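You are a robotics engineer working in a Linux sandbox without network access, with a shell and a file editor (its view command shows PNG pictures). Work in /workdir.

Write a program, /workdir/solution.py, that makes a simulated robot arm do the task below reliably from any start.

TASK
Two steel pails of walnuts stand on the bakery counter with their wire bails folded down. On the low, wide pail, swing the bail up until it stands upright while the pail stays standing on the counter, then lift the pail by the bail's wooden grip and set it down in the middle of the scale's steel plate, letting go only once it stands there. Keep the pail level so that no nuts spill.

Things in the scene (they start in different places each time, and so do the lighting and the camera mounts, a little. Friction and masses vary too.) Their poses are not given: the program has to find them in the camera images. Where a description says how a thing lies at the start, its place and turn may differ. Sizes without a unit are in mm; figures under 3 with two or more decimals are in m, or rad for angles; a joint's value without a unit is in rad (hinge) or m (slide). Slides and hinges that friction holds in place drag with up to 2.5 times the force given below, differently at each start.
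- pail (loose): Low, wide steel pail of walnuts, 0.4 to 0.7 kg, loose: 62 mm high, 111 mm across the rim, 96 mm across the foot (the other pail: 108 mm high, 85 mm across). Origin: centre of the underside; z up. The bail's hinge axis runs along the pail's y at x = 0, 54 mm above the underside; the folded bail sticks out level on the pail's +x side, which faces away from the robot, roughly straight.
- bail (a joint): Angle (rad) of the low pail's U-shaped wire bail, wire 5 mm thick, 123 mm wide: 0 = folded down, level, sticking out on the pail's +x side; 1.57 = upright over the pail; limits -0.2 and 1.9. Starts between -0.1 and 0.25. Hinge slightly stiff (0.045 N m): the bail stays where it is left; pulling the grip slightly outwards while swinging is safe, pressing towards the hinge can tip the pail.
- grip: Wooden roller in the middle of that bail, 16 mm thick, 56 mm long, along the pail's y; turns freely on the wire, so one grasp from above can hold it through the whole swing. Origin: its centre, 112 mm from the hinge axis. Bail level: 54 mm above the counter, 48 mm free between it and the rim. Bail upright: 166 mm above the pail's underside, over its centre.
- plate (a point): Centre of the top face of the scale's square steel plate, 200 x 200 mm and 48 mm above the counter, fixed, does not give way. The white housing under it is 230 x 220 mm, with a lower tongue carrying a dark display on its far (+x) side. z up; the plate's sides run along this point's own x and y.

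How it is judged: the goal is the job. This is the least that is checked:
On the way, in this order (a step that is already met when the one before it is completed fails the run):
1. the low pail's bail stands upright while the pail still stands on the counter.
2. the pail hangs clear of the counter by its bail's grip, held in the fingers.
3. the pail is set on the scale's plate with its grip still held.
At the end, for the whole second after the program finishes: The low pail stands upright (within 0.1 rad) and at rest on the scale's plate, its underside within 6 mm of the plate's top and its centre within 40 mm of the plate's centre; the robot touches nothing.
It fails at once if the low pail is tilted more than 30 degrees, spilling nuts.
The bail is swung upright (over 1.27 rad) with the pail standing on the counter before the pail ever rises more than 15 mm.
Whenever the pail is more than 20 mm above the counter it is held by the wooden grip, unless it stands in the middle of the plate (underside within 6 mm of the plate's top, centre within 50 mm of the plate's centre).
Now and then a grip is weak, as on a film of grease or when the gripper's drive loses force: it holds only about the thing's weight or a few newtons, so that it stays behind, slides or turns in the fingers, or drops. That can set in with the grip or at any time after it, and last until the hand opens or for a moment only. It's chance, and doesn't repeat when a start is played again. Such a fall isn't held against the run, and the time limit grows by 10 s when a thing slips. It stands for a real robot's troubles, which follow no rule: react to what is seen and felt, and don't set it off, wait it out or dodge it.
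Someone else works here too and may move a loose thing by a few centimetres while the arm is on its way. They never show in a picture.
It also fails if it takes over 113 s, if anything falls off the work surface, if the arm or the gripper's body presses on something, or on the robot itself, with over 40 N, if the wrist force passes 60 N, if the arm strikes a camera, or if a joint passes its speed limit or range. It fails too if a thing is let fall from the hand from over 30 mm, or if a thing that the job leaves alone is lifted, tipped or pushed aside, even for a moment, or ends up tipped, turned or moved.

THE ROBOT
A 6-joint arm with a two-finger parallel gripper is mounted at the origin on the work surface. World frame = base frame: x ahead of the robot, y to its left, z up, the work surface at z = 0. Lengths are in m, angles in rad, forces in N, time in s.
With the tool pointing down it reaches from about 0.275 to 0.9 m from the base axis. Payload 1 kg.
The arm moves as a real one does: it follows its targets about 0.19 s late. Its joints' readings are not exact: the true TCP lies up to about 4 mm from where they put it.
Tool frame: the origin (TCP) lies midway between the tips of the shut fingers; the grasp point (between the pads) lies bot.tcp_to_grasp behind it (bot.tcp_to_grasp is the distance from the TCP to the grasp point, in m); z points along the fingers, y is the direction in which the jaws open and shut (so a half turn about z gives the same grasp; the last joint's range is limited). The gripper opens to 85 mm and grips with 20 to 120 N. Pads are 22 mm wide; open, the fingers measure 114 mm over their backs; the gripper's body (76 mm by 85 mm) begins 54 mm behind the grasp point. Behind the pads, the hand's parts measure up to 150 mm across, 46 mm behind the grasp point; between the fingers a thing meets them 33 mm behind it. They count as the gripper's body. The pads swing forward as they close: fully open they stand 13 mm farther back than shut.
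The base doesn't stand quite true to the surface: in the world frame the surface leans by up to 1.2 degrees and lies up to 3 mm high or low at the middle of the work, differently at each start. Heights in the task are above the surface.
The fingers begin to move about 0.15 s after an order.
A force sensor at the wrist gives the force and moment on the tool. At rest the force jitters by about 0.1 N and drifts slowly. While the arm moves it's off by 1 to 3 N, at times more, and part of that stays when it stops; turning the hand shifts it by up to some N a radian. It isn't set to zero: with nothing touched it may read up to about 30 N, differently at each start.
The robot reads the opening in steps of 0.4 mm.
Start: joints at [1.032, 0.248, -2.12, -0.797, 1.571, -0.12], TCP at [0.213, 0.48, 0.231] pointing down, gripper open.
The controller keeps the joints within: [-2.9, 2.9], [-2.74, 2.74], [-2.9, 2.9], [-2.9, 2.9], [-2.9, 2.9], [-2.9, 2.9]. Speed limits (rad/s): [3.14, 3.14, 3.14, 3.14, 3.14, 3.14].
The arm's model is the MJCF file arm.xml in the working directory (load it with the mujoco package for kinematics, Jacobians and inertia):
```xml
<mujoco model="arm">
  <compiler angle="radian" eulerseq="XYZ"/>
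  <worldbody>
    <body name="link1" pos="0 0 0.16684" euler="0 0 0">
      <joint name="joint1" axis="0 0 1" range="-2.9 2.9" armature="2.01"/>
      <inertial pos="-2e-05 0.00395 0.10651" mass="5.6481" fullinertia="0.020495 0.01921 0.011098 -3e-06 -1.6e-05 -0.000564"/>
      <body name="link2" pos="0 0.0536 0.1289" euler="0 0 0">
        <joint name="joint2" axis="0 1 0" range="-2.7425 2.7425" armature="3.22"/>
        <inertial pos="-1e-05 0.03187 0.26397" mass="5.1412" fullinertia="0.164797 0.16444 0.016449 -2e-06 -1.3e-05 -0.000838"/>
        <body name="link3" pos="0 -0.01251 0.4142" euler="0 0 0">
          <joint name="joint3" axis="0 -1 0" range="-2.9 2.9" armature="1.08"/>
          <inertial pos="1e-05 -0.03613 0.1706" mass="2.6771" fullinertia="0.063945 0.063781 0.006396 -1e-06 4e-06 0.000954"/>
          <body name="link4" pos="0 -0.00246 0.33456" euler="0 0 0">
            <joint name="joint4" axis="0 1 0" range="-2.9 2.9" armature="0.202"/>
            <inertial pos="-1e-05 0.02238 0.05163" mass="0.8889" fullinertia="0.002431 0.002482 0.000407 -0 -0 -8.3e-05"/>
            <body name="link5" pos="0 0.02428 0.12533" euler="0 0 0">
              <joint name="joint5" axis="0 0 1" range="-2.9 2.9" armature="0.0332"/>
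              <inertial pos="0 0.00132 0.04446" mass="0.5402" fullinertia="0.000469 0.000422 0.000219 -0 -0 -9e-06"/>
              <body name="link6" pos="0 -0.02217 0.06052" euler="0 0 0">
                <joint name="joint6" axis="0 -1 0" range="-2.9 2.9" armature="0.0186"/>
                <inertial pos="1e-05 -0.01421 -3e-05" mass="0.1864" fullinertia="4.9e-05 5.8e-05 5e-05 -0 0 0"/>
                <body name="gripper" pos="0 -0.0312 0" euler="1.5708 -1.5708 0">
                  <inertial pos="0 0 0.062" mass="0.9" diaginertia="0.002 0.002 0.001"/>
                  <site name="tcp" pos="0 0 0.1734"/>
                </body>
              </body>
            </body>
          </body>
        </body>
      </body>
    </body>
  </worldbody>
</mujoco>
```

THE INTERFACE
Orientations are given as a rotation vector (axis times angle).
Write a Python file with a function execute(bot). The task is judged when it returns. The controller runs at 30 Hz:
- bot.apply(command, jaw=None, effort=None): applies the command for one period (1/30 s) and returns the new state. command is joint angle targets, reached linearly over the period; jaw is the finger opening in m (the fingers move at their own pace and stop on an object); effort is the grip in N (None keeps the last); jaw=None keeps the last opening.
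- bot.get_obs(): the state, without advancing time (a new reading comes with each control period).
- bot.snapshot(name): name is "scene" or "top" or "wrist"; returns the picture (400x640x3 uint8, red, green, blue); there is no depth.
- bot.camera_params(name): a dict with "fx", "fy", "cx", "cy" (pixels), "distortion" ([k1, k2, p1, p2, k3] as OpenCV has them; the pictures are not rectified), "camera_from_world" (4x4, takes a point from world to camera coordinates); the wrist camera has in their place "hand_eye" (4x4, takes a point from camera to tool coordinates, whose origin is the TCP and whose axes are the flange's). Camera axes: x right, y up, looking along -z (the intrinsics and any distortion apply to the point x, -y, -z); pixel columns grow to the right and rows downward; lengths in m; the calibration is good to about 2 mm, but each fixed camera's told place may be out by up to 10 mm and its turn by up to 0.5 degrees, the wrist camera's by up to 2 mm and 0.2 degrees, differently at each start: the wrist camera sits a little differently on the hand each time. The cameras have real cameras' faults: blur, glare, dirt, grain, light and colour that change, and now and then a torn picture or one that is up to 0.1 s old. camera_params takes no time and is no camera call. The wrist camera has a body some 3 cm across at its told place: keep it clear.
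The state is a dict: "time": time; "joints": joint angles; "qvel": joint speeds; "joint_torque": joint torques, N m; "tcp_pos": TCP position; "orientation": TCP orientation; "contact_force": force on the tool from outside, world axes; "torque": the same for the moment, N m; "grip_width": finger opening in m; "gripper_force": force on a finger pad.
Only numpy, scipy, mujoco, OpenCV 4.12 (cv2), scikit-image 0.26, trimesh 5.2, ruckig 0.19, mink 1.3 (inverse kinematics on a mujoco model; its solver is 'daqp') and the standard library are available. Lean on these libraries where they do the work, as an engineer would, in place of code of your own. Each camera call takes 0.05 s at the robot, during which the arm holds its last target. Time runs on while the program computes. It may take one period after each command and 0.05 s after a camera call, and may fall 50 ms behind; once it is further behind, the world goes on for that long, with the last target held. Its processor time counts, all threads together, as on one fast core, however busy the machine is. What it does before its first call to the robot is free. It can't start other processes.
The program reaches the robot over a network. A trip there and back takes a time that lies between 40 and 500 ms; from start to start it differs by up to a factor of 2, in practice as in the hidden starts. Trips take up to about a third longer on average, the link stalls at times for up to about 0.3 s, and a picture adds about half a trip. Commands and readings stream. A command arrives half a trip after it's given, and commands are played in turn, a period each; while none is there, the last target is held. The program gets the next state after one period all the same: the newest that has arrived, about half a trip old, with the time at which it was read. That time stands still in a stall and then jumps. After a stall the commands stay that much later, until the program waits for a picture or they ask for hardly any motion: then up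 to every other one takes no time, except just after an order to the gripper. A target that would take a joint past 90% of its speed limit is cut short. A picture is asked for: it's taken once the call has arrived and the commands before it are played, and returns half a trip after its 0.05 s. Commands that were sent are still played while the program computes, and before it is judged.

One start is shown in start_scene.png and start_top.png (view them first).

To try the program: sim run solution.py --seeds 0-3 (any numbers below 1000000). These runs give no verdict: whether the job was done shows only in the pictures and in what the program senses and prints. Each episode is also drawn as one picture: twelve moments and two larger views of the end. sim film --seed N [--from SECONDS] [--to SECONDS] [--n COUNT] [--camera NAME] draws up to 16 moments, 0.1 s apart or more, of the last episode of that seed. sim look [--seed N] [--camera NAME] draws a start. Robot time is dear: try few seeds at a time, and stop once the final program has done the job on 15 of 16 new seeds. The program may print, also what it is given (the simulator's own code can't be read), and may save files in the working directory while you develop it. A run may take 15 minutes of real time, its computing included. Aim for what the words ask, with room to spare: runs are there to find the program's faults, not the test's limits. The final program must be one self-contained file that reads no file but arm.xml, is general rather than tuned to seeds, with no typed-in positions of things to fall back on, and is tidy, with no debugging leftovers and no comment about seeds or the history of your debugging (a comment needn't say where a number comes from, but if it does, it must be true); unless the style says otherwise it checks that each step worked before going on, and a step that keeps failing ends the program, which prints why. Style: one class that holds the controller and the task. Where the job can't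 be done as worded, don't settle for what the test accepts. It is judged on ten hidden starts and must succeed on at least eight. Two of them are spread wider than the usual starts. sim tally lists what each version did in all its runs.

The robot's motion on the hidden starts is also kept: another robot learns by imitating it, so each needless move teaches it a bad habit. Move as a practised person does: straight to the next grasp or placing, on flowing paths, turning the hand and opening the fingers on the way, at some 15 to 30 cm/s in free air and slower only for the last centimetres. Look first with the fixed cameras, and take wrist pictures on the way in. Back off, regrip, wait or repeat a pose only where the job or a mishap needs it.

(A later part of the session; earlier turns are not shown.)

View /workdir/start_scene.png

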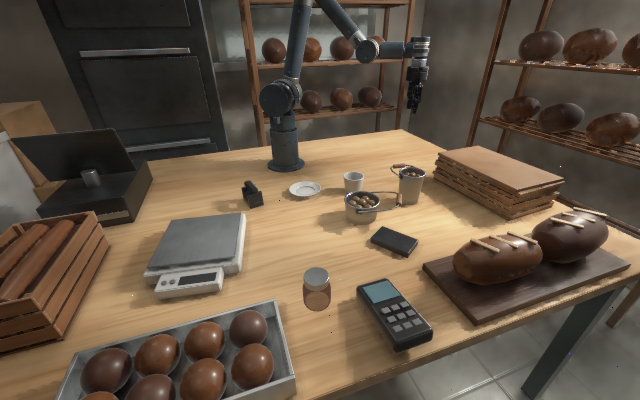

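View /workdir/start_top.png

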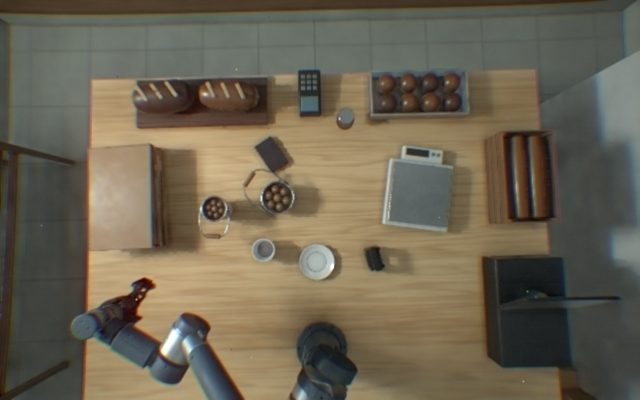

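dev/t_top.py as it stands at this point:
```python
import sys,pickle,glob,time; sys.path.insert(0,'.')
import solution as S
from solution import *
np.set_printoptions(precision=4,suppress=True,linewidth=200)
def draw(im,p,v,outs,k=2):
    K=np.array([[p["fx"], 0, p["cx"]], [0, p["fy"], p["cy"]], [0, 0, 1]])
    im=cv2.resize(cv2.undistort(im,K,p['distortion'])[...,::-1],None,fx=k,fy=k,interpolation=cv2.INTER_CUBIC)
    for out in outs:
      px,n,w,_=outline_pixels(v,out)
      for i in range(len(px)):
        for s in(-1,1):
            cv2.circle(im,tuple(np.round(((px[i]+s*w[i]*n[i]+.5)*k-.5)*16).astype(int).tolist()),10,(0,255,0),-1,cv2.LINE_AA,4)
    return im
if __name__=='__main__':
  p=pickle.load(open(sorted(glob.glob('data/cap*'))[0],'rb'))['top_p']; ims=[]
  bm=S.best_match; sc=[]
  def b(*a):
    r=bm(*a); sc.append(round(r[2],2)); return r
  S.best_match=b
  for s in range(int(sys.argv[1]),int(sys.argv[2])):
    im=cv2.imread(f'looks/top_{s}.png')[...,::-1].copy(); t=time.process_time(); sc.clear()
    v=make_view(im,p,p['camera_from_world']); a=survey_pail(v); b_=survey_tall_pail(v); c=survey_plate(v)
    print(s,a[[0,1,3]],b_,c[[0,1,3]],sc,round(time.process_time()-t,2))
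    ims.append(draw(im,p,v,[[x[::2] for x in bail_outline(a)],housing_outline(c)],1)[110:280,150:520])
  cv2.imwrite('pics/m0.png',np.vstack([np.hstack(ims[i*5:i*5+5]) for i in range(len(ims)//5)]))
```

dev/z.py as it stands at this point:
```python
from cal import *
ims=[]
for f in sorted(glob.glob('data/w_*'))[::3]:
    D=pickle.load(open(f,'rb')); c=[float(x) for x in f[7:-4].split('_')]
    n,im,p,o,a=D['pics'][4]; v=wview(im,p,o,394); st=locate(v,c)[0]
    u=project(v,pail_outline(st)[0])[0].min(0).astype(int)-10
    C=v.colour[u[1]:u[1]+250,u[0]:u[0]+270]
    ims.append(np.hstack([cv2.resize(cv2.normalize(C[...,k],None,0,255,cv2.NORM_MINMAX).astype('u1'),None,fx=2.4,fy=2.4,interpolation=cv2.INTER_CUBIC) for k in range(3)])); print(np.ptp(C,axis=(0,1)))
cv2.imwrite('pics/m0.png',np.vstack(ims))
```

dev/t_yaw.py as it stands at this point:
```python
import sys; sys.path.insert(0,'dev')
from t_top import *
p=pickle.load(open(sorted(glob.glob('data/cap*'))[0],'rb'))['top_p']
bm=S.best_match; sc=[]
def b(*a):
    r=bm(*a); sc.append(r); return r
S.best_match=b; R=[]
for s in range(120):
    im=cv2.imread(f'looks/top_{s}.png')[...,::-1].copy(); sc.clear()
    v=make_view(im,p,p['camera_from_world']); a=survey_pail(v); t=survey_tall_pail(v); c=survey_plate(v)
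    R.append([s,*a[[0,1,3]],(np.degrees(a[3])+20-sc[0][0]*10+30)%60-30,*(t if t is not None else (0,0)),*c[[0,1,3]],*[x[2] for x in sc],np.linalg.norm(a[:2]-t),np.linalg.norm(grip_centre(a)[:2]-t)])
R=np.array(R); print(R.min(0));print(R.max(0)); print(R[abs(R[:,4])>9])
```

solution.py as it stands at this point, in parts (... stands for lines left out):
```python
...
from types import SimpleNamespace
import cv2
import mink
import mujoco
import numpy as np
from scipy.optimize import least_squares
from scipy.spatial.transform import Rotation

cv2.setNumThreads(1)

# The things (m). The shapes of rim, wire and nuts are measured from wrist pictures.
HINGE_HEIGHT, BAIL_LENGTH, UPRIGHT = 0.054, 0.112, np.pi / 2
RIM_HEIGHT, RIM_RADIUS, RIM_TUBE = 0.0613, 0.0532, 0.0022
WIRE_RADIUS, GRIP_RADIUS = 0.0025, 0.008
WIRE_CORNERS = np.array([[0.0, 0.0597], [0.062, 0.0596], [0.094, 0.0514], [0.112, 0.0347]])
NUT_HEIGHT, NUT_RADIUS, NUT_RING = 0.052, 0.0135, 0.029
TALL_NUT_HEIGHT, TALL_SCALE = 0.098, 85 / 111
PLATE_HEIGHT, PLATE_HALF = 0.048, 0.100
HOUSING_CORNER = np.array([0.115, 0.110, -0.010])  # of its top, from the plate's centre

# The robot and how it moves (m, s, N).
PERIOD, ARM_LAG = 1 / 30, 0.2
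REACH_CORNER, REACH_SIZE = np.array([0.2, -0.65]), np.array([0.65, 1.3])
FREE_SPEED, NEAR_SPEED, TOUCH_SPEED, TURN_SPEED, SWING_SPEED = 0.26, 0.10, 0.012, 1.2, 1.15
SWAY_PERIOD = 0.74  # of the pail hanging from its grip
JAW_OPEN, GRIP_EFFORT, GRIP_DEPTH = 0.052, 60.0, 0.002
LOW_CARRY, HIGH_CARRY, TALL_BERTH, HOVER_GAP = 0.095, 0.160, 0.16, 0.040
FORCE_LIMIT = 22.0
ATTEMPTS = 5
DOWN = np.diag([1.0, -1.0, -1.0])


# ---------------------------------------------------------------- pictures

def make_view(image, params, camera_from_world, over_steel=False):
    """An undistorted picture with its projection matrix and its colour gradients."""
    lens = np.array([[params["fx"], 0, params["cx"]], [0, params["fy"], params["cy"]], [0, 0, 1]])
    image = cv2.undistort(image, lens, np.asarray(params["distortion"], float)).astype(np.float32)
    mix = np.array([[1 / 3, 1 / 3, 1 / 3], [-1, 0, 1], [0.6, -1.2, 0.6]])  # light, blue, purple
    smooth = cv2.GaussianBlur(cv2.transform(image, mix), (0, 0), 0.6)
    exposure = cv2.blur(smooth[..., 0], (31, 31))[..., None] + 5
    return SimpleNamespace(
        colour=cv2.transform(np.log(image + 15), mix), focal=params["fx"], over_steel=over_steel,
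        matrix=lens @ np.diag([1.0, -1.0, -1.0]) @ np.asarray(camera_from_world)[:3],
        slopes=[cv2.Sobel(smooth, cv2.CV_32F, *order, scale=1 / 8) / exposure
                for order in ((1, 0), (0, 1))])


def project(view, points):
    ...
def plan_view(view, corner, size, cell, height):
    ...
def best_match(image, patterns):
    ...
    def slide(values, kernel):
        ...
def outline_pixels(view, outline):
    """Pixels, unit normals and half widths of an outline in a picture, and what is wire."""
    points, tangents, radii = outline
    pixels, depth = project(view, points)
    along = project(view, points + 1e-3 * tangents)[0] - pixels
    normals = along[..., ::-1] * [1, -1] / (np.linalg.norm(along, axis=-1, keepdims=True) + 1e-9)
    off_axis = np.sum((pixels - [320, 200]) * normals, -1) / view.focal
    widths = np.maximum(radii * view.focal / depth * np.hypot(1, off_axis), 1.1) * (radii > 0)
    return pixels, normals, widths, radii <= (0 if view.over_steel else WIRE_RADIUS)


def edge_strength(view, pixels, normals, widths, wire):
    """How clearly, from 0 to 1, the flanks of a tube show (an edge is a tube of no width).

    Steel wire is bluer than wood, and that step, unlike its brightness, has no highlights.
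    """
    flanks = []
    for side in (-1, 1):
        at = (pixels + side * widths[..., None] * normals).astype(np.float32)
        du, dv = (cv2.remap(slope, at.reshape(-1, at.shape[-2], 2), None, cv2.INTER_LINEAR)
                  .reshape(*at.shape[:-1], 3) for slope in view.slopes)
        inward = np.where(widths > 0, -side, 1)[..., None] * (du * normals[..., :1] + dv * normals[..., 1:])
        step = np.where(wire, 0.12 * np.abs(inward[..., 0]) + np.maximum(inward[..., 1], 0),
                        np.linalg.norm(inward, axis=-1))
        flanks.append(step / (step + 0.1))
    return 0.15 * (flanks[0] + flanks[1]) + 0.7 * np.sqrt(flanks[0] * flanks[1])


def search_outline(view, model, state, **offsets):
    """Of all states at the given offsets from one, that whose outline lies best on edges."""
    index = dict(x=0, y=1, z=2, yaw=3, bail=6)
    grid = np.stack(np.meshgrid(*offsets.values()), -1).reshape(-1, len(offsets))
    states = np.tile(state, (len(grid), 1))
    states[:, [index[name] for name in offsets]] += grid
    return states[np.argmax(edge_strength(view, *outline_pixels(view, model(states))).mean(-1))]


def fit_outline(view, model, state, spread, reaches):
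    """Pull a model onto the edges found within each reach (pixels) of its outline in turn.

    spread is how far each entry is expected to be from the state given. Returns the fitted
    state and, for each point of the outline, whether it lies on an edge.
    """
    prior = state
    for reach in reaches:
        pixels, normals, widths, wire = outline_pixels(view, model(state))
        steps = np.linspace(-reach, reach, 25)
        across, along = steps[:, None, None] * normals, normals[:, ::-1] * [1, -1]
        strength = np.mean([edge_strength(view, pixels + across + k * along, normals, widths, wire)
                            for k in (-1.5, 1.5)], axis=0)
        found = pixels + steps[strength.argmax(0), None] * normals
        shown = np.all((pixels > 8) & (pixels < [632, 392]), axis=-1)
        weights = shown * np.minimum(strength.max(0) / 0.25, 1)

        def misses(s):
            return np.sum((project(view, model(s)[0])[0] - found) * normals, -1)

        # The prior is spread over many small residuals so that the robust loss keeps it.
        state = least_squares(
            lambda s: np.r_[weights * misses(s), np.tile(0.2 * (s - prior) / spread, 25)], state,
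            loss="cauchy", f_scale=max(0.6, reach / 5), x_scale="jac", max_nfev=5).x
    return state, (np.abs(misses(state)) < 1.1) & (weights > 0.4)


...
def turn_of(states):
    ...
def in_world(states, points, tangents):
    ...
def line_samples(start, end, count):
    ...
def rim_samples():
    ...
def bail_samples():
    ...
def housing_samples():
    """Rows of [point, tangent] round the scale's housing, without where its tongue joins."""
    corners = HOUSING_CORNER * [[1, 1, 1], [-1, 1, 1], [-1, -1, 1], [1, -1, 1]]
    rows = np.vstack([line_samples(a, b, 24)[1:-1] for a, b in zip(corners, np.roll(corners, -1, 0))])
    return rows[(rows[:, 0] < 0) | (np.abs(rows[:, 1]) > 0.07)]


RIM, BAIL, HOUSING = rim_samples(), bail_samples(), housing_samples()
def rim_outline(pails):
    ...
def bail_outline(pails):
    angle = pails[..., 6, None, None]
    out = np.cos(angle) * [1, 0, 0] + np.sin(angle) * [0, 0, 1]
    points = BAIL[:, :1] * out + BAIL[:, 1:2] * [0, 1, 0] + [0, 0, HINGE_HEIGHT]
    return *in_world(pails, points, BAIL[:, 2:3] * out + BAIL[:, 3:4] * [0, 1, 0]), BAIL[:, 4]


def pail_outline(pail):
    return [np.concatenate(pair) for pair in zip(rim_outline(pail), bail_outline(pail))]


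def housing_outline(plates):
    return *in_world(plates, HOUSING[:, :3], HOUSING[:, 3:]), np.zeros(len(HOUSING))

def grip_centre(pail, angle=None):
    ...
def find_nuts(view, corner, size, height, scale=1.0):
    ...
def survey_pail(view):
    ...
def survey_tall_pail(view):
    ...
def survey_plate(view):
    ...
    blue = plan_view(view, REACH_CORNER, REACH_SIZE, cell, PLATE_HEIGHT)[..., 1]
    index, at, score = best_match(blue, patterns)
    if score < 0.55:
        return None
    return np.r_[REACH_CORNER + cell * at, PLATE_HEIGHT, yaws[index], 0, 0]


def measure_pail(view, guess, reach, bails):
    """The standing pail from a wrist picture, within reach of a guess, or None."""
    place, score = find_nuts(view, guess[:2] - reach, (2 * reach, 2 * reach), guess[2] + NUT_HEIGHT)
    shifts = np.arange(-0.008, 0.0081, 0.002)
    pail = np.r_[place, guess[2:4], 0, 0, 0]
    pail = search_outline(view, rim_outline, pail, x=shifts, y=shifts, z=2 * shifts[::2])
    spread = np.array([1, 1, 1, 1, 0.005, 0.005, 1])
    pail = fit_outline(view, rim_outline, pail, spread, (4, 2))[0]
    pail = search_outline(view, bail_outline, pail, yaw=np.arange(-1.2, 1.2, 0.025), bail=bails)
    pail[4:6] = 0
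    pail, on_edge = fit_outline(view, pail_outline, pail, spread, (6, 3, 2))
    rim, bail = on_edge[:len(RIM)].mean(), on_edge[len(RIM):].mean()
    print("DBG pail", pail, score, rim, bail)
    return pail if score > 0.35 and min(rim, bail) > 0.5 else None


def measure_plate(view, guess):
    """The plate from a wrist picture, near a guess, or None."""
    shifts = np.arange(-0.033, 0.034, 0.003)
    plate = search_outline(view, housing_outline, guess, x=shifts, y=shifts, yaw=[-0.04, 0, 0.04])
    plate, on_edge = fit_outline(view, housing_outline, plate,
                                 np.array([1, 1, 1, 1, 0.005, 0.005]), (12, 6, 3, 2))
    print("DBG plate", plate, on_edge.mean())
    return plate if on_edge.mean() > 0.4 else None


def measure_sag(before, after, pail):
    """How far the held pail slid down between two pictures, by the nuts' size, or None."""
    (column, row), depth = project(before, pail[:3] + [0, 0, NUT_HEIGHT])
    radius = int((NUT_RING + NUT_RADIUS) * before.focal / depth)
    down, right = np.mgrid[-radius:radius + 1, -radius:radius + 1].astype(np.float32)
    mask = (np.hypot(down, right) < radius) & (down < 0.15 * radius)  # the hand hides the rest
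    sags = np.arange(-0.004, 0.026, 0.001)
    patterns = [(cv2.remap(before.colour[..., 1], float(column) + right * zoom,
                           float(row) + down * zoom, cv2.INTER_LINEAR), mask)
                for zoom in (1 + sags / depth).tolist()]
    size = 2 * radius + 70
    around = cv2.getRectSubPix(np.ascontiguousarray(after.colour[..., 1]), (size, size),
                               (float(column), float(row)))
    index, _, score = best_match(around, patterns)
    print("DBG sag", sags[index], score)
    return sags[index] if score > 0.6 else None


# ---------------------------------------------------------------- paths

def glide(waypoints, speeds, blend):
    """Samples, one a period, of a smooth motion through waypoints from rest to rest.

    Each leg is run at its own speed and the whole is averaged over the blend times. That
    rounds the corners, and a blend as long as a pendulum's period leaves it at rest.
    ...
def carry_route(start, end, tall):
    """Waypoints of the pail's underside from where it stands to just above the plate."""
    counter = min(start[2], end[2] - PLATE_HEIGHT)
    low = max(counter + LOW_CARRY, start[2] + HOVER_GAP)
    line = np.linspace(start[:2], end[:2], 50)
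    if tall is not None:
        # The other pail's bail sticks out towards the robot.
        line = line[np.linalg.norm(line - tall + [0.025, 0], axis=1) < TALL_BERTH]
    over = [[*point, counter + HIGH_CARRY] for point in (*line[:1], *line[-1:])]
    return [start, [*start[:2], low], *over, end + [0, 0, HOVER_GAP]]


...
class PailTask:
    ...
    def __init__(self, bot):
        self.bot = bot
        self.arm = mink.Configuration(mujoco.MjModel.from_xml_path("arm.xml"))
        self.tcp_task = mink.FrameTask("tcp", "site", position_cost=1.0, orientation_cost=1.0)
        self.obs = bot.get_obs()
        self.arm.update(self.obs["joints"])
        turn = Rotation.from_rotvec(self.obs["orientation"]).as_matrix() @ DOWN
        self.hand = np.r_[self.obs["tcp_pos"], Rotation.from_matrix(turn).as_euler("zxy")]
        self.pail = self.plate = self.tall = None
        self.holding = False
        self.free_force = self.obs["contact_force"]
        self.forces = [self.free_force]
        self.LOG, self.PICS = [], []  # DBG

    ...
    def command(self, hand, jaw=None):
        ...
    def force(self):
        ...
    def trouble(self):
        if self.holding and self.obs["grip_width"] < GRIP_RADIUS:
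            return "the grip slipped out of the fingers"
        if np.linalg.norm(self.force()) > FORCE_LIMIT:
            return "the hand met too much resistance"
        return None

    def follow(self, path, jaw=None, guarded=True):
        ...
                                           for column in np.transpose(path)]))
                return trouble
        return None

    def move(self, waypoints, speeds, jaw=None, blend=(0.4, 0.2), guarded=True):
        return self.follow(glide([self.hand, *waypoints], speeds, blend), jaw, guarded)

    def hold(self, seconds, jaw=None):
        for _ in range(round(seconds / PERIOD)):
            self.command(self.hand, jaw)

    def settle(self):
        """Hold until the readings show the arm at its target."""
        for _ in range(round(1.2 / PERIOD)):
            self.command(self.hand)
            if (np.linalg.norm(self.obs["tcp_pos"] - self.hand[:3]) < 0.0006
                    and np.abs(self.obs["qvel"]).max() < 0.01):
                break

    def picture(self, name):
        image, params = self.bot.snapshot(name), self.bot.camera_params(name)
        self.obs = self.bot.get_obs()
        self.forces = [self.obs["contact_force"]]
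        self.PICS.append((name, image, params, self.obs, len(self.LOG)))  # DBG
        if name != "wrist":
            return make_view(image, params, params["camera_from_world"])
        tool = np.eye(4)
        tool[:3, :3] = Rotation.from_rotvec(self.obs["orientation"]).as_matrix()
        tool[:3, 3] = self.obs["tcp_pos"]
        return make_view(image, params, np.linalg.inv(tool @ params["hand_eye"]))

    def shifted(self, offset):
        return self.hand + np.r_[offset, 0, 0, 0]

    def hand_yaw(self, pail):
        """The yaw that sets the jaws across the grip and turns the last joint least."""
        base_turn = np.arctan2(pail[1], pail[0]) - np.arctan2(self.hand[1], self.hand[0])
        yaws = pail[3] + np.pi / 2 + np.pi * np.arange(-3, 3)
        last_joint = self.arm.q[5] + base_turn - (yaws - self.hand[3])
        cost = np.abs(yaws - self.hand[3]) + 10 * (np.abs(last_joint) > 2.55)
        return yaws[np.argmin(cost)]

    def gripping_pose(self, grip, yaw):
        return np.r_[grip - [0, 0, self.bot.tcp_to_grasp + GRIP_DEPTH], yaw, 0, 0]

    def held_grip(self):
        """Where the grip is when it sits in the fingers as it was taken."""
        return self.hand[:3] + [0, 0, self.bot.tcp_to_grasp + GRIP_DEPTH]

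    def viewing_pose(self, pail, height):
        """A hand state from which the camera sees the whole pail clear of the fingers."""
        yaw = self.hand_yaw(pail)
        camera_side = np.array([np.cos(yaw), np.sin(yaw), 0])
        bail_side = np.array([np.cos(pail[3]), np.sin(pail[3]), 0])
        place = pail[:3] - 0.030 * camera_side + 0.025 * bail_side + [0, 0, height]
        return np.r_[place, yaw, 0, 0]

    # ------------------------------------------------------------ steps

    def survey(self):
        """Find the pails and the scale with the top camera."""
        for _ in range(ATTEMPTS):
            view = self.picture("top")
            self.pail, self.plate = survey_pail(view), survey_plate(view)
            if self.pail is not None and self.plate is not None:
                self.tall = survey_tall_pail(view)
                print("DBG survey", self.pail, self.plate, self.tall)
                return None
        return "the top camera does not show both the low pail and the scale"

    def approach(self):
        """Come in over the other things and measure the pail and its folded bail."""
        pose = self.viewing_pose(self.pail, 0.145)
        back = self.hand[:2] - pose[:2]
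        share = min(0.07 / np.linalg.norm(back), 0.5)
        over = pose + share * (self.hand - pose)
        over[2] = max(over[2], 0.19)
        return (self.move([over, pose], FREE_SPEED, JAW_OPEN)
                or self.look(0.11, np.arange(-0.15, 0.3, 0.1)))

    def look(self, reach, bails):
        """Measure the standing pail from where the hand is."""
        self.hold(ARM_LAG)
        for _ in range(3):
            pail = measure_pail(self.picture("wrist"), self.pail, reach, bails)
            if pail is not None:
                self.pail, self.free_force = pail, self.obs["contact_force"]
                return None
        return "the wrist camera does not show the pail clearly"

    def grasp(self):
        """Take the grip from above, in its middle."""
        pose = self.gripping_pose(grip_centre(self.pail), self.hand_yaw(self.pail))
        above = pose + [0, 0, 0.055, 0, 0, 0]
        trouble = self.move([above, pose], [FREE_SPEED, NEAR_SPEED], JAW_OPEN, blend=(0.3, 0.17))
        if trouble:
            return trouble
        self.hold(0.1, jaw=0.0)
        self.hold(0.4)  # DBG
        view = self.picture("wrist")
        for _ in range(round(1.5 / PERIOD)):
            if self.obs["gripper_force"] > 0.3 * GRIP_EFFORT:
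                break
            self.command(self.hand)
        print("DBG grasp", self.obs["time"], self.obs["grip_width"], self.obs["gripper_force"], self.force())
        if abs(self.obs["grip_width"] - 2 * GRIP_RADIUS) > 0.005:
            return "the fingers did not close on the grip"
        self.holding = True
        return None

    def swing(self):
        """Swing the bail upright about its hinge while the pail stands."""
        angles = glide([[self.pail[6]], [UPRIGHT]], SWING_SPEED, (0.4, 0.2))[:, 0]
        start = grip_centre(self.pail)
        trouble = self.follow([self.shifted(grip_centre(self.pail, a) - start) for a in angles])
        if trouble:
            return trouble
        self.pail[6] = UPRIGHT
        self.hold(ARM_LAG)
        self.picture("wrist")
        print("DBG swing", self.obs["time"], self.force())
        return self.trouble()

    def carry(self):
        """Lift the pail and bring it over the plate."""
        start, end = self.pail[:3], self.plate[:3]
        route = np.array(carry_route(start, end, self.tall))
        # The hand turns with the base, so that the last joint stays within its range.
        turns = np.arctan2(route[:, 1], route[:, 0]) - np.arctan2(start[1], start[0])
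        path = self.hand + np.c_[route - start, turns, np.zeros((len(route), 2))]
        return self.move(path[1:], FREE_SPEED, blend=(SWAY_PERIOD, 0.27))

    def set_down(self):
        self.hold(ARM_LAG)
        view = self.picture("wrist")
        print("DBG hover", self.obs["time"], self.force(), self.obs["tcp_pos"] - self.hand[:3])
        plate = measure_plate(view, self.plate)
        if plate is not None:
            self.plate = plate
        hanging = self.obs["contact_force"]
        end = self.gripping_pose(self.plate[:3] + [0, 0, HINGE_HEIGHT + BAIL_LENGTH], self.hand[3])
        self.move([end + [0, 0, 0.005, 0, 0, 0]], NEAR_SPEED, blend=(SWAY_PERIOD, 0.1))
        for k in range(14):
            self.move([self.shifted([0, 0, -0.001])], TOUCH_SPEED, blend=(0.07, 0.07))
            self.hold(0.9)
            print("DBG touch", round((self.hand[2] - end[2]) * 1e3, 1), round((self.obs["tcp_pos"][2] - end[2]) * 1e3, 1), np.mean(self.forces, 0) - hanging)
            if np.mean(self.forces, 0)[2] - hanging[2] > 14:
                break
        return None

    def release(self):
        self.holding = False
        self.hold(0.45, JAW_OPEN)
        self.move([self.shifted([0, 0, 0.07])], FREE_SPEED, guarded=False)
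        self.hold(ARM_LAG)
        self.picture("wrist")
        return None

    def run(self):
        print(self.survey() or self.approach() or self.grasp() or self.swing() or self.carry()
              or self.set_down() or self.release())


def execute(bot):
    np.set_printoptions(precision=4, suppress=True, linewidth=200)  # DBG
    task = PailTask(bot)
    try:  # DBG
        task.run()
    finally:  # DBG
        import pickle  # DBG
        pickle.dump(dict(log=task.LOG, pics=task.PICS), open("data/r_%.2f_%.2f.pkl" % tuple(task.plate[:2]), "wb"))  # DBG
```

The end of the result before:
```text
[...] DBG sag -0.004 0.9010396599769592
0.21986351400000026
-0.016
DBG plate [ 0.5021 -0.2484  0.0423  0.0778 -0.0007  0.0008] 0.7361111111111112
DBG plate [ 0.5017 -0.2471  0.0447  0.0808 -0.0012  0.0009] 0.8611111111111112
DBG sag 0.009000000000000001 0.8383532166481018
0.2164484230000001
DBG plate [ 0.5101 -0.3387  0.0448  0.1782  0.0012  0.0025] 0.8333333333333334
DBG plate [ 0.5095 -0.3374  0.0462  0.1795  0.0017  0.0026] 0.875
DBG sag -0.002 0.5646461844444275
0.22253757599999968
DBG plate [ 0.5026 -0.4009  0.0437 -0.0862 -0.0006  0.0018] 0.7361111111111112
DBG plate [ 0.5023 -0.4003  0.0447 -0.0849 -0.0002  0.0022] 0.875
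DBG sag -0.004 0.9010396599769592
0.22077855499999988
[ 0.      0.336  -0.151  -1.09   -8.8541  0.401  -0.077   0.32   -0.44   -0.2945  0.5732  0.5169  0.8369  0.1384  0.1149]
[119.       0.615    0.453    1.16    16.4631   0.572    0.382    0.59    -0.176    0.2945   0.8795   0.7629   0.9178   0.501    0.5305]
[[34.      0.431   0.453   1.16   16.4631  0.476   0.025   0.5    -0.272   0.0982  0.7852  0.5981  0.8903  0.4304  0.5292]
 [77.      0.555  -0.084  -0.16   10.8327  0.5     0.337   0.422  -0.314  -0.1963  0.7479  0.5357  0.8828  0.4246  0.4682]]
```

```bash
cd /workdir; cat > dev/h.py <<'E'
import sys; sys.path.insert(0,'dev')
from t_top import *
ims=[]
for f in sorted(glob.glob('data/cap*'))[:3]:
    D=pickle.load(open(f,'rb')); vt=make_view(D['top'],D['top_p'],D['top_p']['camera_from_world']); vs=make_view(D['scene'],D['scene_p'],D['scene_p']['camera_from_world'])
    im=cv2.resize(D['scene'][...,::-1],None,fx=5,fy=5,interpolation=cv2.INTER_CUBIC)
    P=plan_view(vt,np.array([.2,-.25]),(.22,.55),.002,.05); L=cv2.GaussianBlur(P[...,0],(0,0),6); B=cv2.GaussianBlur(P[...,1],(0,0),8)
    pts=[np.array([.2,-.25])+.002*np.array(np.unravel_index(L[:,:110].argmin(),L[:,:110].shape)),np.array([.2,.08])+.002*np.array(np.unravel_index(B[:,165:].argmax(),B[:,165:].shape))]
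    for q in pts:
        for z in np.arange(0,.121,.02):
            u=(project(vs,np.r_[q,z])[0]+.5)*5; cv2.circle(im,tuple(u.astype(int).tolist()),3,(0,255,0),-1)
    ims.append(im[720:1180,1000:2100])
cv2.imwrite('pics/m0.png',np.vstack(ims))
E
python dev/h.py; sed -i 's/; print(R\[abs/; print(R[R[:,-1]<.15][:,[0,-2,-1]]); print(R[R[:,-2]<.17][:,[0,-2,-1]])&/' dev/t_yaw.py; python dev/t_yaw.py | tail -n +3
```

View /workdir/pics/m0.png

```text
[[ 12.       0.1823   0.1149]
 [ 99.       0.2176   0.1157]
 [104.       0.1989   0.1176]
 [114.       0.1822   0.1492]]
[[44.      0.1384  0.2331]]
[[34.      0.431   0.453   1.16   16.4631  0.476   0.025   0.5    -0.272   0.0982  0.7852  0.5981  0.8903  0.4304  0.5292]
 [77.      0.555  -0.084  -0.16   10.8327  0.5     0.337   0.422  -0.314  -0.1963  0.7479  0.5357  0.8828  0.4246  0.4682]]
```

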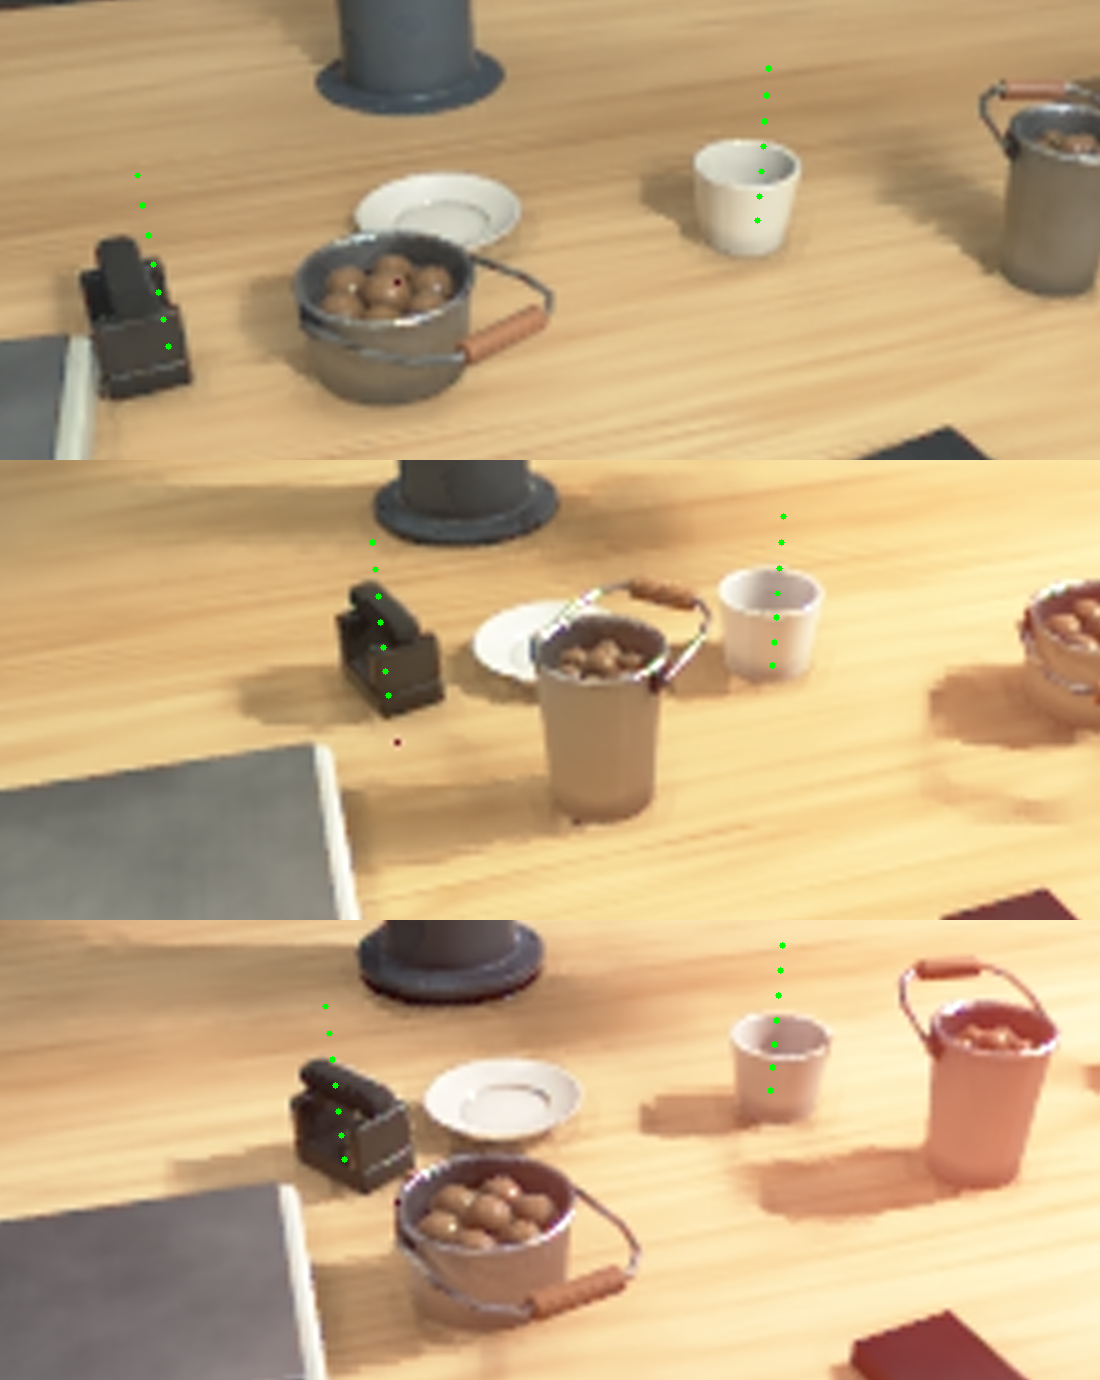

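```bash
cd /workdir; python - <<'E'
s=open('solution.py').read()
s=s.replace("[0.115, 0.110, -0.010])  # of its top, from the plate's centre","[0.115, 0.110, -0.016])  # of its outline, from the plate's centre")
s=s.replace("# The things (m). The shapes of rim, wire and nuts are measured from wrist pictures.","# The things (m).")
s=s.replace("0.26, 0.10, 0.012, 1.2, 1.15","0.26, 0.10, 0.005, 1.2, 1.35").replace("0.052, 60.0, 0.002","0.052, 50.0, 0.002").replace("0.095, 0.160, 0.16, 0.040","0.110, 0.165, 0.16, 0.045").replace("FORCE_LIMIT = 22.0","NEAR_VIEW, HIGH_VIEW = 0.145, 0.24  # TCP above the pail's underside\nFORCE_LIMIT, LEAST_WEIGHT = 25.0, 3.9")
s=s.replace("def make_view(image, params, camera_from_world, over_steel=False):","def make_view(image, params, camera_from_world):").replace("over_steel=over_steel","over_steel=False")
s=s.replace('''    """Pixels, unit normals and half widths of an outline in a picture, and what is wire."""''','''    """Pixels, unit normals and half widths of an outline, and where it is grey against wood."""''')
s=s.replace("widths, wire","widths, grey").replace("np.where(wire,","np.where(grey,").replace("Steel wire is bluer than wood, and that step, unlike its brightness, has no highlights.","Grey things are bluer than wood, and that step, unlike brightness, has no highlights.")
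s=s.replace('''        inward = np.where(widths > 0, -side, 1)[..., None] * (du * normals[..., :1] + dv * normals[..., 1:])
''','''        across = du * normals[..., :1] + dv * normals[..., 1:]
        inward = np.where(widths > 0, -side, 1)[..., None] * across
''')
s=s.replace("    return states[np.argmax(edge_strength(view, *outline_pixels(view, model(states))).mean(-1))]","    strength = edge_strength(view, *outline_pixels(view, model(states)))\n    return states[np.argmax(np.sqrt(strength).mean(-1))]")
s=s.replace('''    rows = np.vstack([line_samples(a, b, 24)[1:-1] for a, b in zip(corners, np.roll(corners, -1, 0))])
''','''    sides = zip(corners, np.roll(corners, -1, 0))
    rows = np.vstack([line_samples(a, b, 24)[1:-1] for a, b in sides])
''')
s=s.replace('''def pail_outline(pail):
    return [np.concatenate(pair) for pair in zip(rim_outline(pail), bail_outline(pail))]''','''def pail_outline(pails):
    parts = zip(rim_outline(pails), bail_outline(pails), (-2, -2, -1))
    return [np.concatenate([rim, bail], axis) for rim, bail, axis in parts]''')
s=s[:s.index("def measure_pail")]+'''def measure_pail(view, guess, reach, bails):
    """The standing pail from a wrist picture, within reach of a guess, or None."""
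    view.over_steel = guess[2] > PLATE_HEIGHT / 2
    place, score = find_nuts(view, guess[:2] - reach, (2 * reach, 2 * reach), guess[2] + NUT_HEIGHT)
    if score < 0.38:
        print("DBG no nuts", score)
        return None
    shifts = np.arange(-0.008, 0.0081, 0.002)
    pail = np.r_[place, guess[2:4], 0, 0, 0]
    pail = search_outline(view, rim_outline, pail, x=shifts, y=shifts, z=2 * shifts[::2])
    pail = fit_outline(view, rim_outline, pail, PAIL_SPREAD, (4, 2))[0]
    pail = search_outline(view, bail_outline, pail, yaw=np.arange(-np.pi, np.pi, 0.03), bail=bails)
    pail[4:6] = 0
    pail, on_edge = fit_outline(view, pail_outline, pail, PAIL_SPREAD, (6, 3, 2))
    rim, bail = on_edge[:len(RIM)].mean(), on_edge[len(RIM):].mean()
    print("DBG pail", pail, "%.2f %.2f %.2f" % (score, rim, bail))
    return pail if rim > 0.45 and bail > 0.5 else None


def measure_shift(view, pail):
    """How far the pail, seen in part from the gripping pose, is from where it was."""
    shifts = np.arange(-0.036, 0.0361, 0.002)
    return (search_outline(view, pail_outline, pail, x=shifts, y=shifts) - pail)[:3]


def measure_held_pail(view, guess):
    """Where the underside of the pail below the hand is, from its rim, or None."""
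    view.over_steel = guess[2] > PLATE_HEIGHT / 2
    shifts = np.arange(-0.02, 0.0201, 0.002)
    pail = search_outline(view, rim_outline, guess, x=shifts, y=shifts,
                          z=np.arange(-0.02, 0.011, 0.005))
    pail, on_edge = fit_outline(view, rim_outline, pail, PAIL_SPREAD, (4, 2))
    print("DBG held", (pail - guess)[:3] * 1e3, on_edge.mean())
    return pail[:3] if on_edge.mean() > 0.4 else None


def measure_plate(view, guess):
    """The plate from the outline of its housing in a wrist picture, near a guess, or None."""
    shifts = np.arange(-0.033, 0.034, 0.003)
    plate = search_outline(view, housing_outline, guess, x=shifts, y=shifts, yaw=[-0.04, 0, 0.04])
    plate, on_edge = fit_outline(view, housing_outline, plate, PAIL_SPREAD[:6], (12, 6, 3, 2))
    print("DBG plate", plate, (plate - guess)[:3] * 1e3, on_edge.mean())
    return plate if on_edge.mean() > 0.5 else None


'''+s[s.index("# ---------------------------------------------------------------- paths"):]
s=s.replace("PAIL_SPREAD","SPREAD").replace("\n# The robot and how","SPREAD = np.array([1, 1, 1, 1, 0.005, 0.005, 1])  # a state is free but for its lean\n\n# The robot and how")
s=s.replace("low = max(counter + LOW_CARRY, start[2] + HOVER_GAP)","low = max(counter + LOW_CARRY, start[2] + 0.02)")
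s=s[:s.index("    def hand_yaw")]+'''    def hand_yaw(self, pail):
        """The yaw that sets the jaws across the grip with the least turn the last joint allows."""
        base_turn = np.arctan2(pail[1], pail[0]) - np.arctan2(self.hand[1], self.hand[0])
        turns = (pail[3] + np.pi / 2 - self.hand[3]) % np.pi - [0, np.pi]
        last_joint = self.arm.q[5] + base_turn - turns
        return self.hand[3] + turns[np.argmin(np.abs(turns) + 10 * (np.abs(last_joint) > 2.6))]

    def viewing_pose(self, height, outward):
        """A hand state from which the camera sees the whole pail clear of the fingers."""
        yaw = self.hand_yaw(self.pail)
        camera_side = np.array([np.cos(yaw), np.sin(yaw), 0])
        bail_side = np.array([np.cos(self.pail[3]), np.sin(self.pail[3]), 0])
        place = self.pail[:3] - 0.025 * camera_side + outward * bail_side + [0, 0, height]
        return np.r_[place, yaw, 0, 0]

    def pail_in_hand(self):
        """The state of the pail if it hangs from the hand as it did when it was lifted."""
        turn = Rotation.from_rotvec(self.obs["orientation"]).as_matrix()
        return np.r_[self.obs["tcp_pos"] - [0, 0, self.hang], np.arctan2(turn[1, 1], turn[0, 1]),
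                     0, 0, UPRIGHT]

    # ------------------------------------------------------------ steps

    def survey(self):
        """Find the pails and the scale with the top camera."""
        for _ in range(ATTEMPTS):
            view = self.picture("top")
            self.pail, self.plate = survey_pail(view), survey_plate(view)
            if self.pail is not None and self.plate is not None:
                self.tall = survey_tall_pail(view)
                print("DBG survey", self.pail[[0, 1, 3]], self.plate[[0, 1, 3]], self.tall)
                return None
        return "the top camera does not show both the low pail and the scale"

    def approach(self):
        """Come in over the other things and measure the pail and its folded bail from close by."""
        pose = self.viewing_pose(NEAR_VIEW, 0.01)
        share = 0.06 / max(np.linalg.norm(self.hand[:2] - pose[:2]), 0.12)
        over = pose + share * (self.hand - pose)
        over[2] = max(over[2], pose[2] + 0.035)
        trouble = self.move([over, pose], FREE_SPEED, JAW_OPEN)
        if trouble:
            return trouble
        self.hold(ARM_LAG)
        for _ in range(2):
            pail = measure_pail(self.picture("wrist"), self.pail, 0.11, np.arange(-0.2, FOLDED, 0.1))
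            if pail is not None:
                self.pail, self.free_force = pail, self.obs["contact_force"]
                return None
        return "the wrist camera does not show the pail clearly"

    def grasp(self):
        """Take the grip from above, in its middle."""
        tcp = grip_centre(self.pail) - [0, 0, self.bot.tcp_to_grasp + GRIP_DEPTH]
        pose = np.r_[tcp, self.hand_yaw(self.pail), 0, 0]
        above = pose + [0, 0, 0.045, 0, 0, 0]
        trouble = self.move([above, pose], [FREE_SPEED, NEAR_SPEED], JAW_OPEN, blend=(0.3, 0.17))
        if trouble:
            return trouble
        self.hold(ARM_LAG, jaw=0.0)
        shift = measure_shift(self.picture("wrist"), self.pail)
        self.hold(1.5, until=lambda: self.obs["gripper_force"] > GRIP_EFFORT / 2)
        print("DBG grasp", self.obs["time"], self.obs["grip_width"], self.obs["gripper_force"], self.force(), shift * 1e3)
        if abs(self.obs["grip_width"] - 2 * GRIP_RADIUS) > 0.005:
            return "the fingers did not close on the grip"
        if self.obs["gripper_force"] < GRIP_EFFORT / 2:
            return "the fingers hold the grip too weakly"
        if abs(shift @ turn_of(self.pail)[:, 1]) > 0.011:
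            return "the fingers are off the middle of the grip"
        self.holding = True
        return None

    def swing(self):
        """Swing the bail upright about its hinge while the pail stands, and see that it is."""
        for _ in range(3):
            angles = glide([[self.pail[6]], [UPRIGHT]], SWING_SPEED, (0.4, 0.2))[:, 0]
            start = grip_centre(self.pail)
            trouble = self.follow([self.shifted(grip_centre(self.pail, a) - start) for a in angles])
            if trouble:
                return trouble
            self.pail[6] = UPRIGHT
            self.hold(ARM_LAG)
            seen = measure_held_pail(self.picture("wrist"), self.pail)
            if seen is None:
                seen = measure_held_pail(self.picture("wrist"), self.pail)
            print("DBG swing", self.obs["time"], self.force(), self.obs["gripper_force"])
            if self.trouble():
                return self.trouble()
            if seen is None or abs(seen[2] - self.pail[2]) > 0.010:
                return "the pail is not standing below the raised bail"
            if self.obs["gripper_force"] < GRIP_EFFORT / 2:
                return "the fingers hold the grip too weakly"
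            short = (self.hand[:3] - seen) @ turn_of(self.pail)[:, 0] / BAIL_LENGTH
            if abs(short) < 0.1:
                self.hang = self.obs["tcp_pos"][2] - self.pail[2]
                return None
            self.pail[:2], self.pail[6] = seen[:2], UPRIGHT - short
        return "the bail does not come upright"

    def carry(self):
        """Lift the pail and bring it over the plate."""
        self.hanging = True
        start = self.hand[:3] - [0, 0, self.hang]
        route = np.array(carry_route(start, self.plate[:3], self.tall))
        # The hand turns with the base, so that the last joint stays within its range.
        turns = np.arctan2(route[:, 1], route[:, 0]) - np.arctan2(start[1], start[0])
        path = self.hand + np.c_[route - start, turns, np.zeros((len(route), 2))]
        return self.move(path[1:], FREE_SPEED, blend=(SWAY_PERIOD, 0.27))

    def set_down(self):
        """Measure the plate and lower the pail onto its middle until the plate bears it."""
        self.hold(ARM_LAG)
        for _ in range(2):
            view = self.picture("wrist")
            if self.trouble():
                return self.trouble()
            plate, seen = measure_plate(view, self.plate), measure_held_pail(view, self.pail_in_hand())
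            if plate is not None:
                self.plate = plate
                break
        print("DBG hover", self.obs["time"], self.force(), self.obs["gripper_force"])
        weight, laden = np.clip(-self.force()[2], LEAST_WEIGHT, 7.0), self.obs["contact_force"][2]

        def borne():
            return np.mean(self.forces, axis=0)[2] - laden > 0.8 * weight

        # Stop short if the grip has slid down in the fingers or the heights could not be seen.
        sag = 0.015 if seen is None else self.pail_in_hand()[2] - seen[2]
        short = (sag if sag > 0.004 else 0.0) + (0.015 if plate is None else 0.0)
        rest = np.r_[self.plate[:3] + [0, 0, self.hang + short - PRESS], self.hand[3:]]
        trouble = self.move([rest + [0, 0, 0.004, 0, 0, 0], rest], [1.5 * NEAR_SPEED, 0.015],
                            blend=(SWAY_PERIOD, 0.1))
        if trouble:
            return trouble
        self.hold(1.2, until=lambda: borne() or self.arrived())
        print("DBG rest", self.obs["time"], np.mean(self.forces, axis=0)[2] - laden, (self.obs["tcp_pos"] - self.hand[:3]) * 1e3)
        while not (borne() or self.trouble()):
            if self.hand[2] < rest[2] - short - 0.015:
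                return "the plate was not felt under the pail"
            self.command(self.shifted([0, 0, -TOUCH_SPEED * PERIOD]))
        print("DBG touch", self.obs["time"], np.mean(self.forces, axis=0)[2] - laden, (self.obs["tcp_pos"][2] - rest[2] - PRESS) * 1e3)
        self.hanging = not borne()
        return self.trouble()

    def let_go(self):
        self.holding = self.hanging = False
        self.hold(0.3, JAW_OPEN)

    def leave(self):
        """Let go, lift the hand clear and see that the pail stands in the middle of the plate."""
        self.pail = self.pail_in_hand()
        self.let_go()
        self.move([self.shifted([0, 0, 0.07])], FREE_SPEED, guarded=False)
        self.hold(ARM_LAG)
        for _ in range(2):
            place, score = find_nuts(self.picture("wrist"), self.plate[:2] - 0.12, (0.24, 0.24),
                                     self.plate[2] + NUT_HEIGHT)
            print("DBG end", self.obs["time"], (place - self.plate[:2]) * 1e3, score)
            if score > 0.38 and np.linalg.norm(place - self.plate[:2]) < 0.025:
                return None
        return "the pail is not seen in the middle of the plate"

    def find_again(self):
        """After a mishap: open the hand, rise and find the pail, however its bail stands."""
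        if self.hanging:
            self.pail = self.lost_at
        self.let_go()
        counter = self.plate[2] - PLATE_HEIGHT
        for extra in (0.0, 0.06, 0.12):
            on_plate = np.abs(self.pail[:2] - self.plate[:2]).max() < PLATE_HALF
            supports = (self.plate[2], counter) if on_plate else (counter, self.plate[2])
            self.pail[2] = supports[0]
            pose = self.viewing_pose(HIGH_VIEW + extra, 0.05)
            rise = self.shifted([0, 0, max(pose[2] - 0.02 - self.hand[2], 0)])
            self.move([rise, pose], FREE_SPEED, guarded=False)
            self.hold(ARM_LAG)
            view = self.picture("wrist")
            for support in supports:
                pail = measure_pail(view, np.r_[self.pail[:2], support, self.pail[3:]], 0.2 + extra,
                                    np.r_[-0.2:0.4:0.1, 0.4:0.8:0.04, 0.8:UPRIGHT + 0.02:0.025])
                if pail is not None:
                    self.pail, self.free_force = pail, self.obs["contact_force"]
                    return None
        return "the pail cannot be found standing upright"

    # ------------------------------------------------------------ the job

    def attempt(self):
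        """Take the job on from wherever the pail is."""
        if not self.hanging:
            trouble = (self.pail[6] < FOLDED and self.approach()) or self.grasp() or self.swing()
            if trouble:
                return trouble
        return self.carry() or self.set_down() or self.leave()

    def run(self):
        failure = self.survey()
        for left in reversed(range(0 if failure else ATTEMPTS)):
            failure = self.attempt()
            if not failure or not left:
                break
            print(f"{self.obs['time']:.1f} s: {failure}; trying again")
            if self.hanging and self.lost_at is None:
                self.tall = None  # still in the hand: carry it high all the way
                self.move([self.shifted([0, 0, 0.03])], NEAR_SPEED, guarded=False)
                self.hold(1.2, until=self.arrived)
                continue
            failure = self.find_again()
            if failure:
                break
        print(f"Gave up: {failure}." if failure else "The pail stands on the scale.")


'''+s[s.index("def execute"):]
s=s.replace('''        self.holding = False
        self.free_force''','''        self.holding = self.hanging = False
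        self.hang = None  # from the TCP down to the underside of the lifted pail
        self.lost_at = None  # the pail's state when it was last felt to slip away
        self.free_force''')
s=s.replace('''            return "the grip slipped out of the fingers"''','''            if self.hanging and self.lost_at is None:
                self.lost_at = self.pail_in_hand()
            return "the grip slipped out of the fingers"''')
s=s.replace('''        if self.hanging:
            self.pail = self.lost_at
''','''        if self.lost_at is not None:
            self.pail, self.lost_at = self.lost_at, None
''')
a=s.index("    def hold(self"); b=s.index("    def picture(")
s=s[:a]+'''    def hold(self, seconds, jaw=None, until=lambda: False):
        for _ in range(round(seconds / PERIOD)):
            if until():
                break
            self.command(self.hand, jaw)

    def arrived(self):
        """Whether the readings show the arm at rest at its target."""
        return (np.linalg.norm(self.obs["tcp_pos"] - self.hand[:3]) < 0.0006
                and np.abs(self.obs["qvel"]).max() < 0.01)

'''+s[b:]
s=s.replace("HINGE_HEIGHT, BAIL_LENGTH, UPRIGHT = 0.054, 0.112, np.pi / 2","HINGE_HEIGHT, BAIL_LENGTH = 0.054, 0.112\nFOLDED, UPRIGHT = 0.45, np.pi / 2  # bail angles (rad)")
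s=s.replace("ATTEMPTS = 5","PRESS = 0.002  # how far below the plate's measured top the pail is aimed\nATTEMPTS = 5")
open('solution.py','w').write(s)
E
python dev/t_yaw.py | tail -n 3; mkdir -p old; mv data/r_* old/; sim run solution.py --seeds 2,9,12,13
```

```text
 [114.       0.1822   0.1492]]
[[44.      0.1384  0.2331]]
[[39.      0.531  -0.022  -0.01    9.427   0.464   0.295   0.554  -0.272  -0.1963  0.6493  0.549   0.8733  0.324   0.365 ]]
seed 2: ran (19.37 s, 0.61 s of it while the program computed)
  peaks (forces smoothed over 0.04 s; joint_speed as a share of its limit): {'wrist_N': 9.53, 'joint_speed': 0.16}; upsets: ['pail was moved 19 mm at 2.6 s']
  printed:
    DBG survey [ 0.478  0.365 -0.49 ] [ 0.524  -0.272  -0.0982] [ 0.479 -0.005]
    DBG pail [ 0.4811  0.3467  0.0034 -0.4408  0.0064 -0.0022  0.115 ] 0.67 0.82 0.74
    DBG grasp 6.0083 0.014467 48.60830783843994 [-1.3187  0.4524  0.1979] [-2.  2.  0.]
    DBG held [2.2674 0.1668 1.4602] 0.7166666666666667
    DBG swing 8.7583 [ 0.0946  0.1855 -6.1471] 48.67962956428528
    DBG plate [ 0.514  -0.2848  0.0389 -0.0351  0.0016  0.0017] [ -9.9568 -12.8285  -9.116 ] 0.8472222222222222
    DBG held [ 2.573  -2.204   0.6226] 0.6833333333333333
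    DBG hover 13.675 [-0.3634  0.2065 -5.9144] 48.69864106178284
    DBG rest 15.6583 5.947068580047757 [ 2.0231 -1.3009  5.1739]
    DBG touch 15.6583 5.947068580047757 3.1739037380741926
    DBG end 17.8417 [0. 0.] 0.5781494379043579
    The pail stands on the scale.
seed 9: ran (20.37 s, 0.59 s of it while the program computed)
  peaks (forces smoothed over 0.04 s; joint_speed as a share of its limit): {'wrist_N': 6.57, 'joint_speed': 0.35}; upsets: ['pail was moved 22 mm at 4.1 s']
  printed:
    DBG survey [ 0.545 -0.004  0.8  ] [ 0.566  -0.332   0.0982] [0.443 0.274]
    DBG pail [ 0.5167 -0.0171 -0.0034  0.8358  0.0024  0.0012 -0.0074] 0.75 0.62 0.88
    DBG grasp 7.725 0.014467 48.65922510623932 [-0.1836 -0.2182 -0.6967] [-2.  0.  0.]
    DBG held [-1.1218  3.5958  1.2603] 0.6666666666666666
    DBG swing 10.575 [ 0.5157  0.5857 -2.3786] 48.70813250541687
    DBG plate [ 0.5599 -0.3439  0.0454  0.1291 -0.0036  0.0013] [ -6.0505 -11.8913  -2.6258] 0.8333333333333334
    DBG held [-0.2441  2.7777  0.4718] 0.6833333333333333
    DBG hover 14.35 [ 0.087  -0.3047 -5.3181] 48.71897041797638
    DBG rest 16.5167 4.342328630604804 [ 1.2049 -0.7057  2.6676]
    DBG touch 16.5167 4.342328630604804 0.6675706022226409
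    DBG end 18.7583 [3. 0.] 0.5851122736930847
    The pail stands on the scale.
seed 12: ran (19.07 s, 0.61 s of it while the program computed)
  peaks (forces smoothed over 0.04 s; joint_speed as a share of its limit): {'wrist_N': 7.3, 'joint_speed': 0.24}
  printed:
    DBG survey [ 0.435  0.222 -0.64 ] [ 0.572  -0.284  -0.1963] [0.491 0.049]
    DBG pail [ 0.432   0.212  -0.0025 -0.5979  0.0027 -0.0032 -0.0674] 0.74 0.77 0.95
    DBG grasp 6.1167 0.014467 48.62389862537384 [-0.6915  0.3836 -0.4419] [0. 2. 0.]
    DBG held [ 3.3069 -1.1386  2.3761] 0.7166666666666667
    DBG swing 8.9417 [ 0.1413 -0.2402 -6.3064] 48.67759644985199
    DBG plate [ 0.5746 -0.2977  0.05   -0.1577 -0.001  -0.0024] [  2.6192 -13.7018   1.952 ] 0.7916666666666666
    DBG held [ 2.0445 -2.3053  0.1921] 0.6833333333333333
    DBG hover 13.425 [ 0.0327  0.5    -6.3109] 48.69978189468384
    DBG rest 15.4917 5.592434452723602 [ 1.3678 -0.9877  3.3918]
    DBG touch 15.4917 5.592434452723602 1.391754084430626
    DBG end 17.575 [ 3. -3.] 0.6539941430091858
    The pail stands on the scale.
seed 13: ran (18.67 s, 0.57 s of it while the program computed)
  peaks (forces smoothed over 0.04 s; joint_speed as a share of its limit): {'wrist_N': 7.68, 'joint_speed': 0.21}; upsets: ['pail was moved 32 mm at 2.4 s']
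  printed:
    DBG survey [ 0.519  0.248 -0.34 ] [ 0.488  -0.428   0.0982] [0.461 0.073]
    DBG pail [ 0.4955  0.2108  0.0008 -0.3121  0.0074 -0.001   0.1452] 0.65 0.70 0.69
    DBG grasp 5.975 0.014467 48.64874839782715 [-1.1319  0.0758 -0.4323] [-2.  2.  0.]
    DBG held [ 2.8273 -0.5802  0.445 ] 0.7333333333333333
    DBG swing 8.4083 [ 0.4486 -1.5325 -0.2121] 48.89310300350189
    DBG plate [ 0.4797 -0.449   0.0419  0.0508  0.0021  0.0052] [ -8.3116 -21.0084  -6.1154] 0.8194444444444444
    DBG held [ 2.0758 -7.0351 -0.6423] 0.6666666666666666
    DBG hover 13.3667 [ 0.2307  0.967  -6.5075] 48.73782277107239
    DBG rest 15.1667 5.692400098619139 [ 1.6786 -1.4869  5.1307]
    DBG touch 15.1667 5.692400098619139 3.1307028947021047
    DBG end 17.1917 [-3.  3.] 0.6051644682884216
    The pail stands on the scale.
seed 2 drawn, picture: /workdir/pics/film_15_2.png
seed 9 drawn, picture: /workdir/pics/film_15_9.png
seed 12 drawn, picture: /workdir/pics/film_15_12.png
seed 13 drawn, picture: /workdir/pics/film_15_13.png
4 run
```

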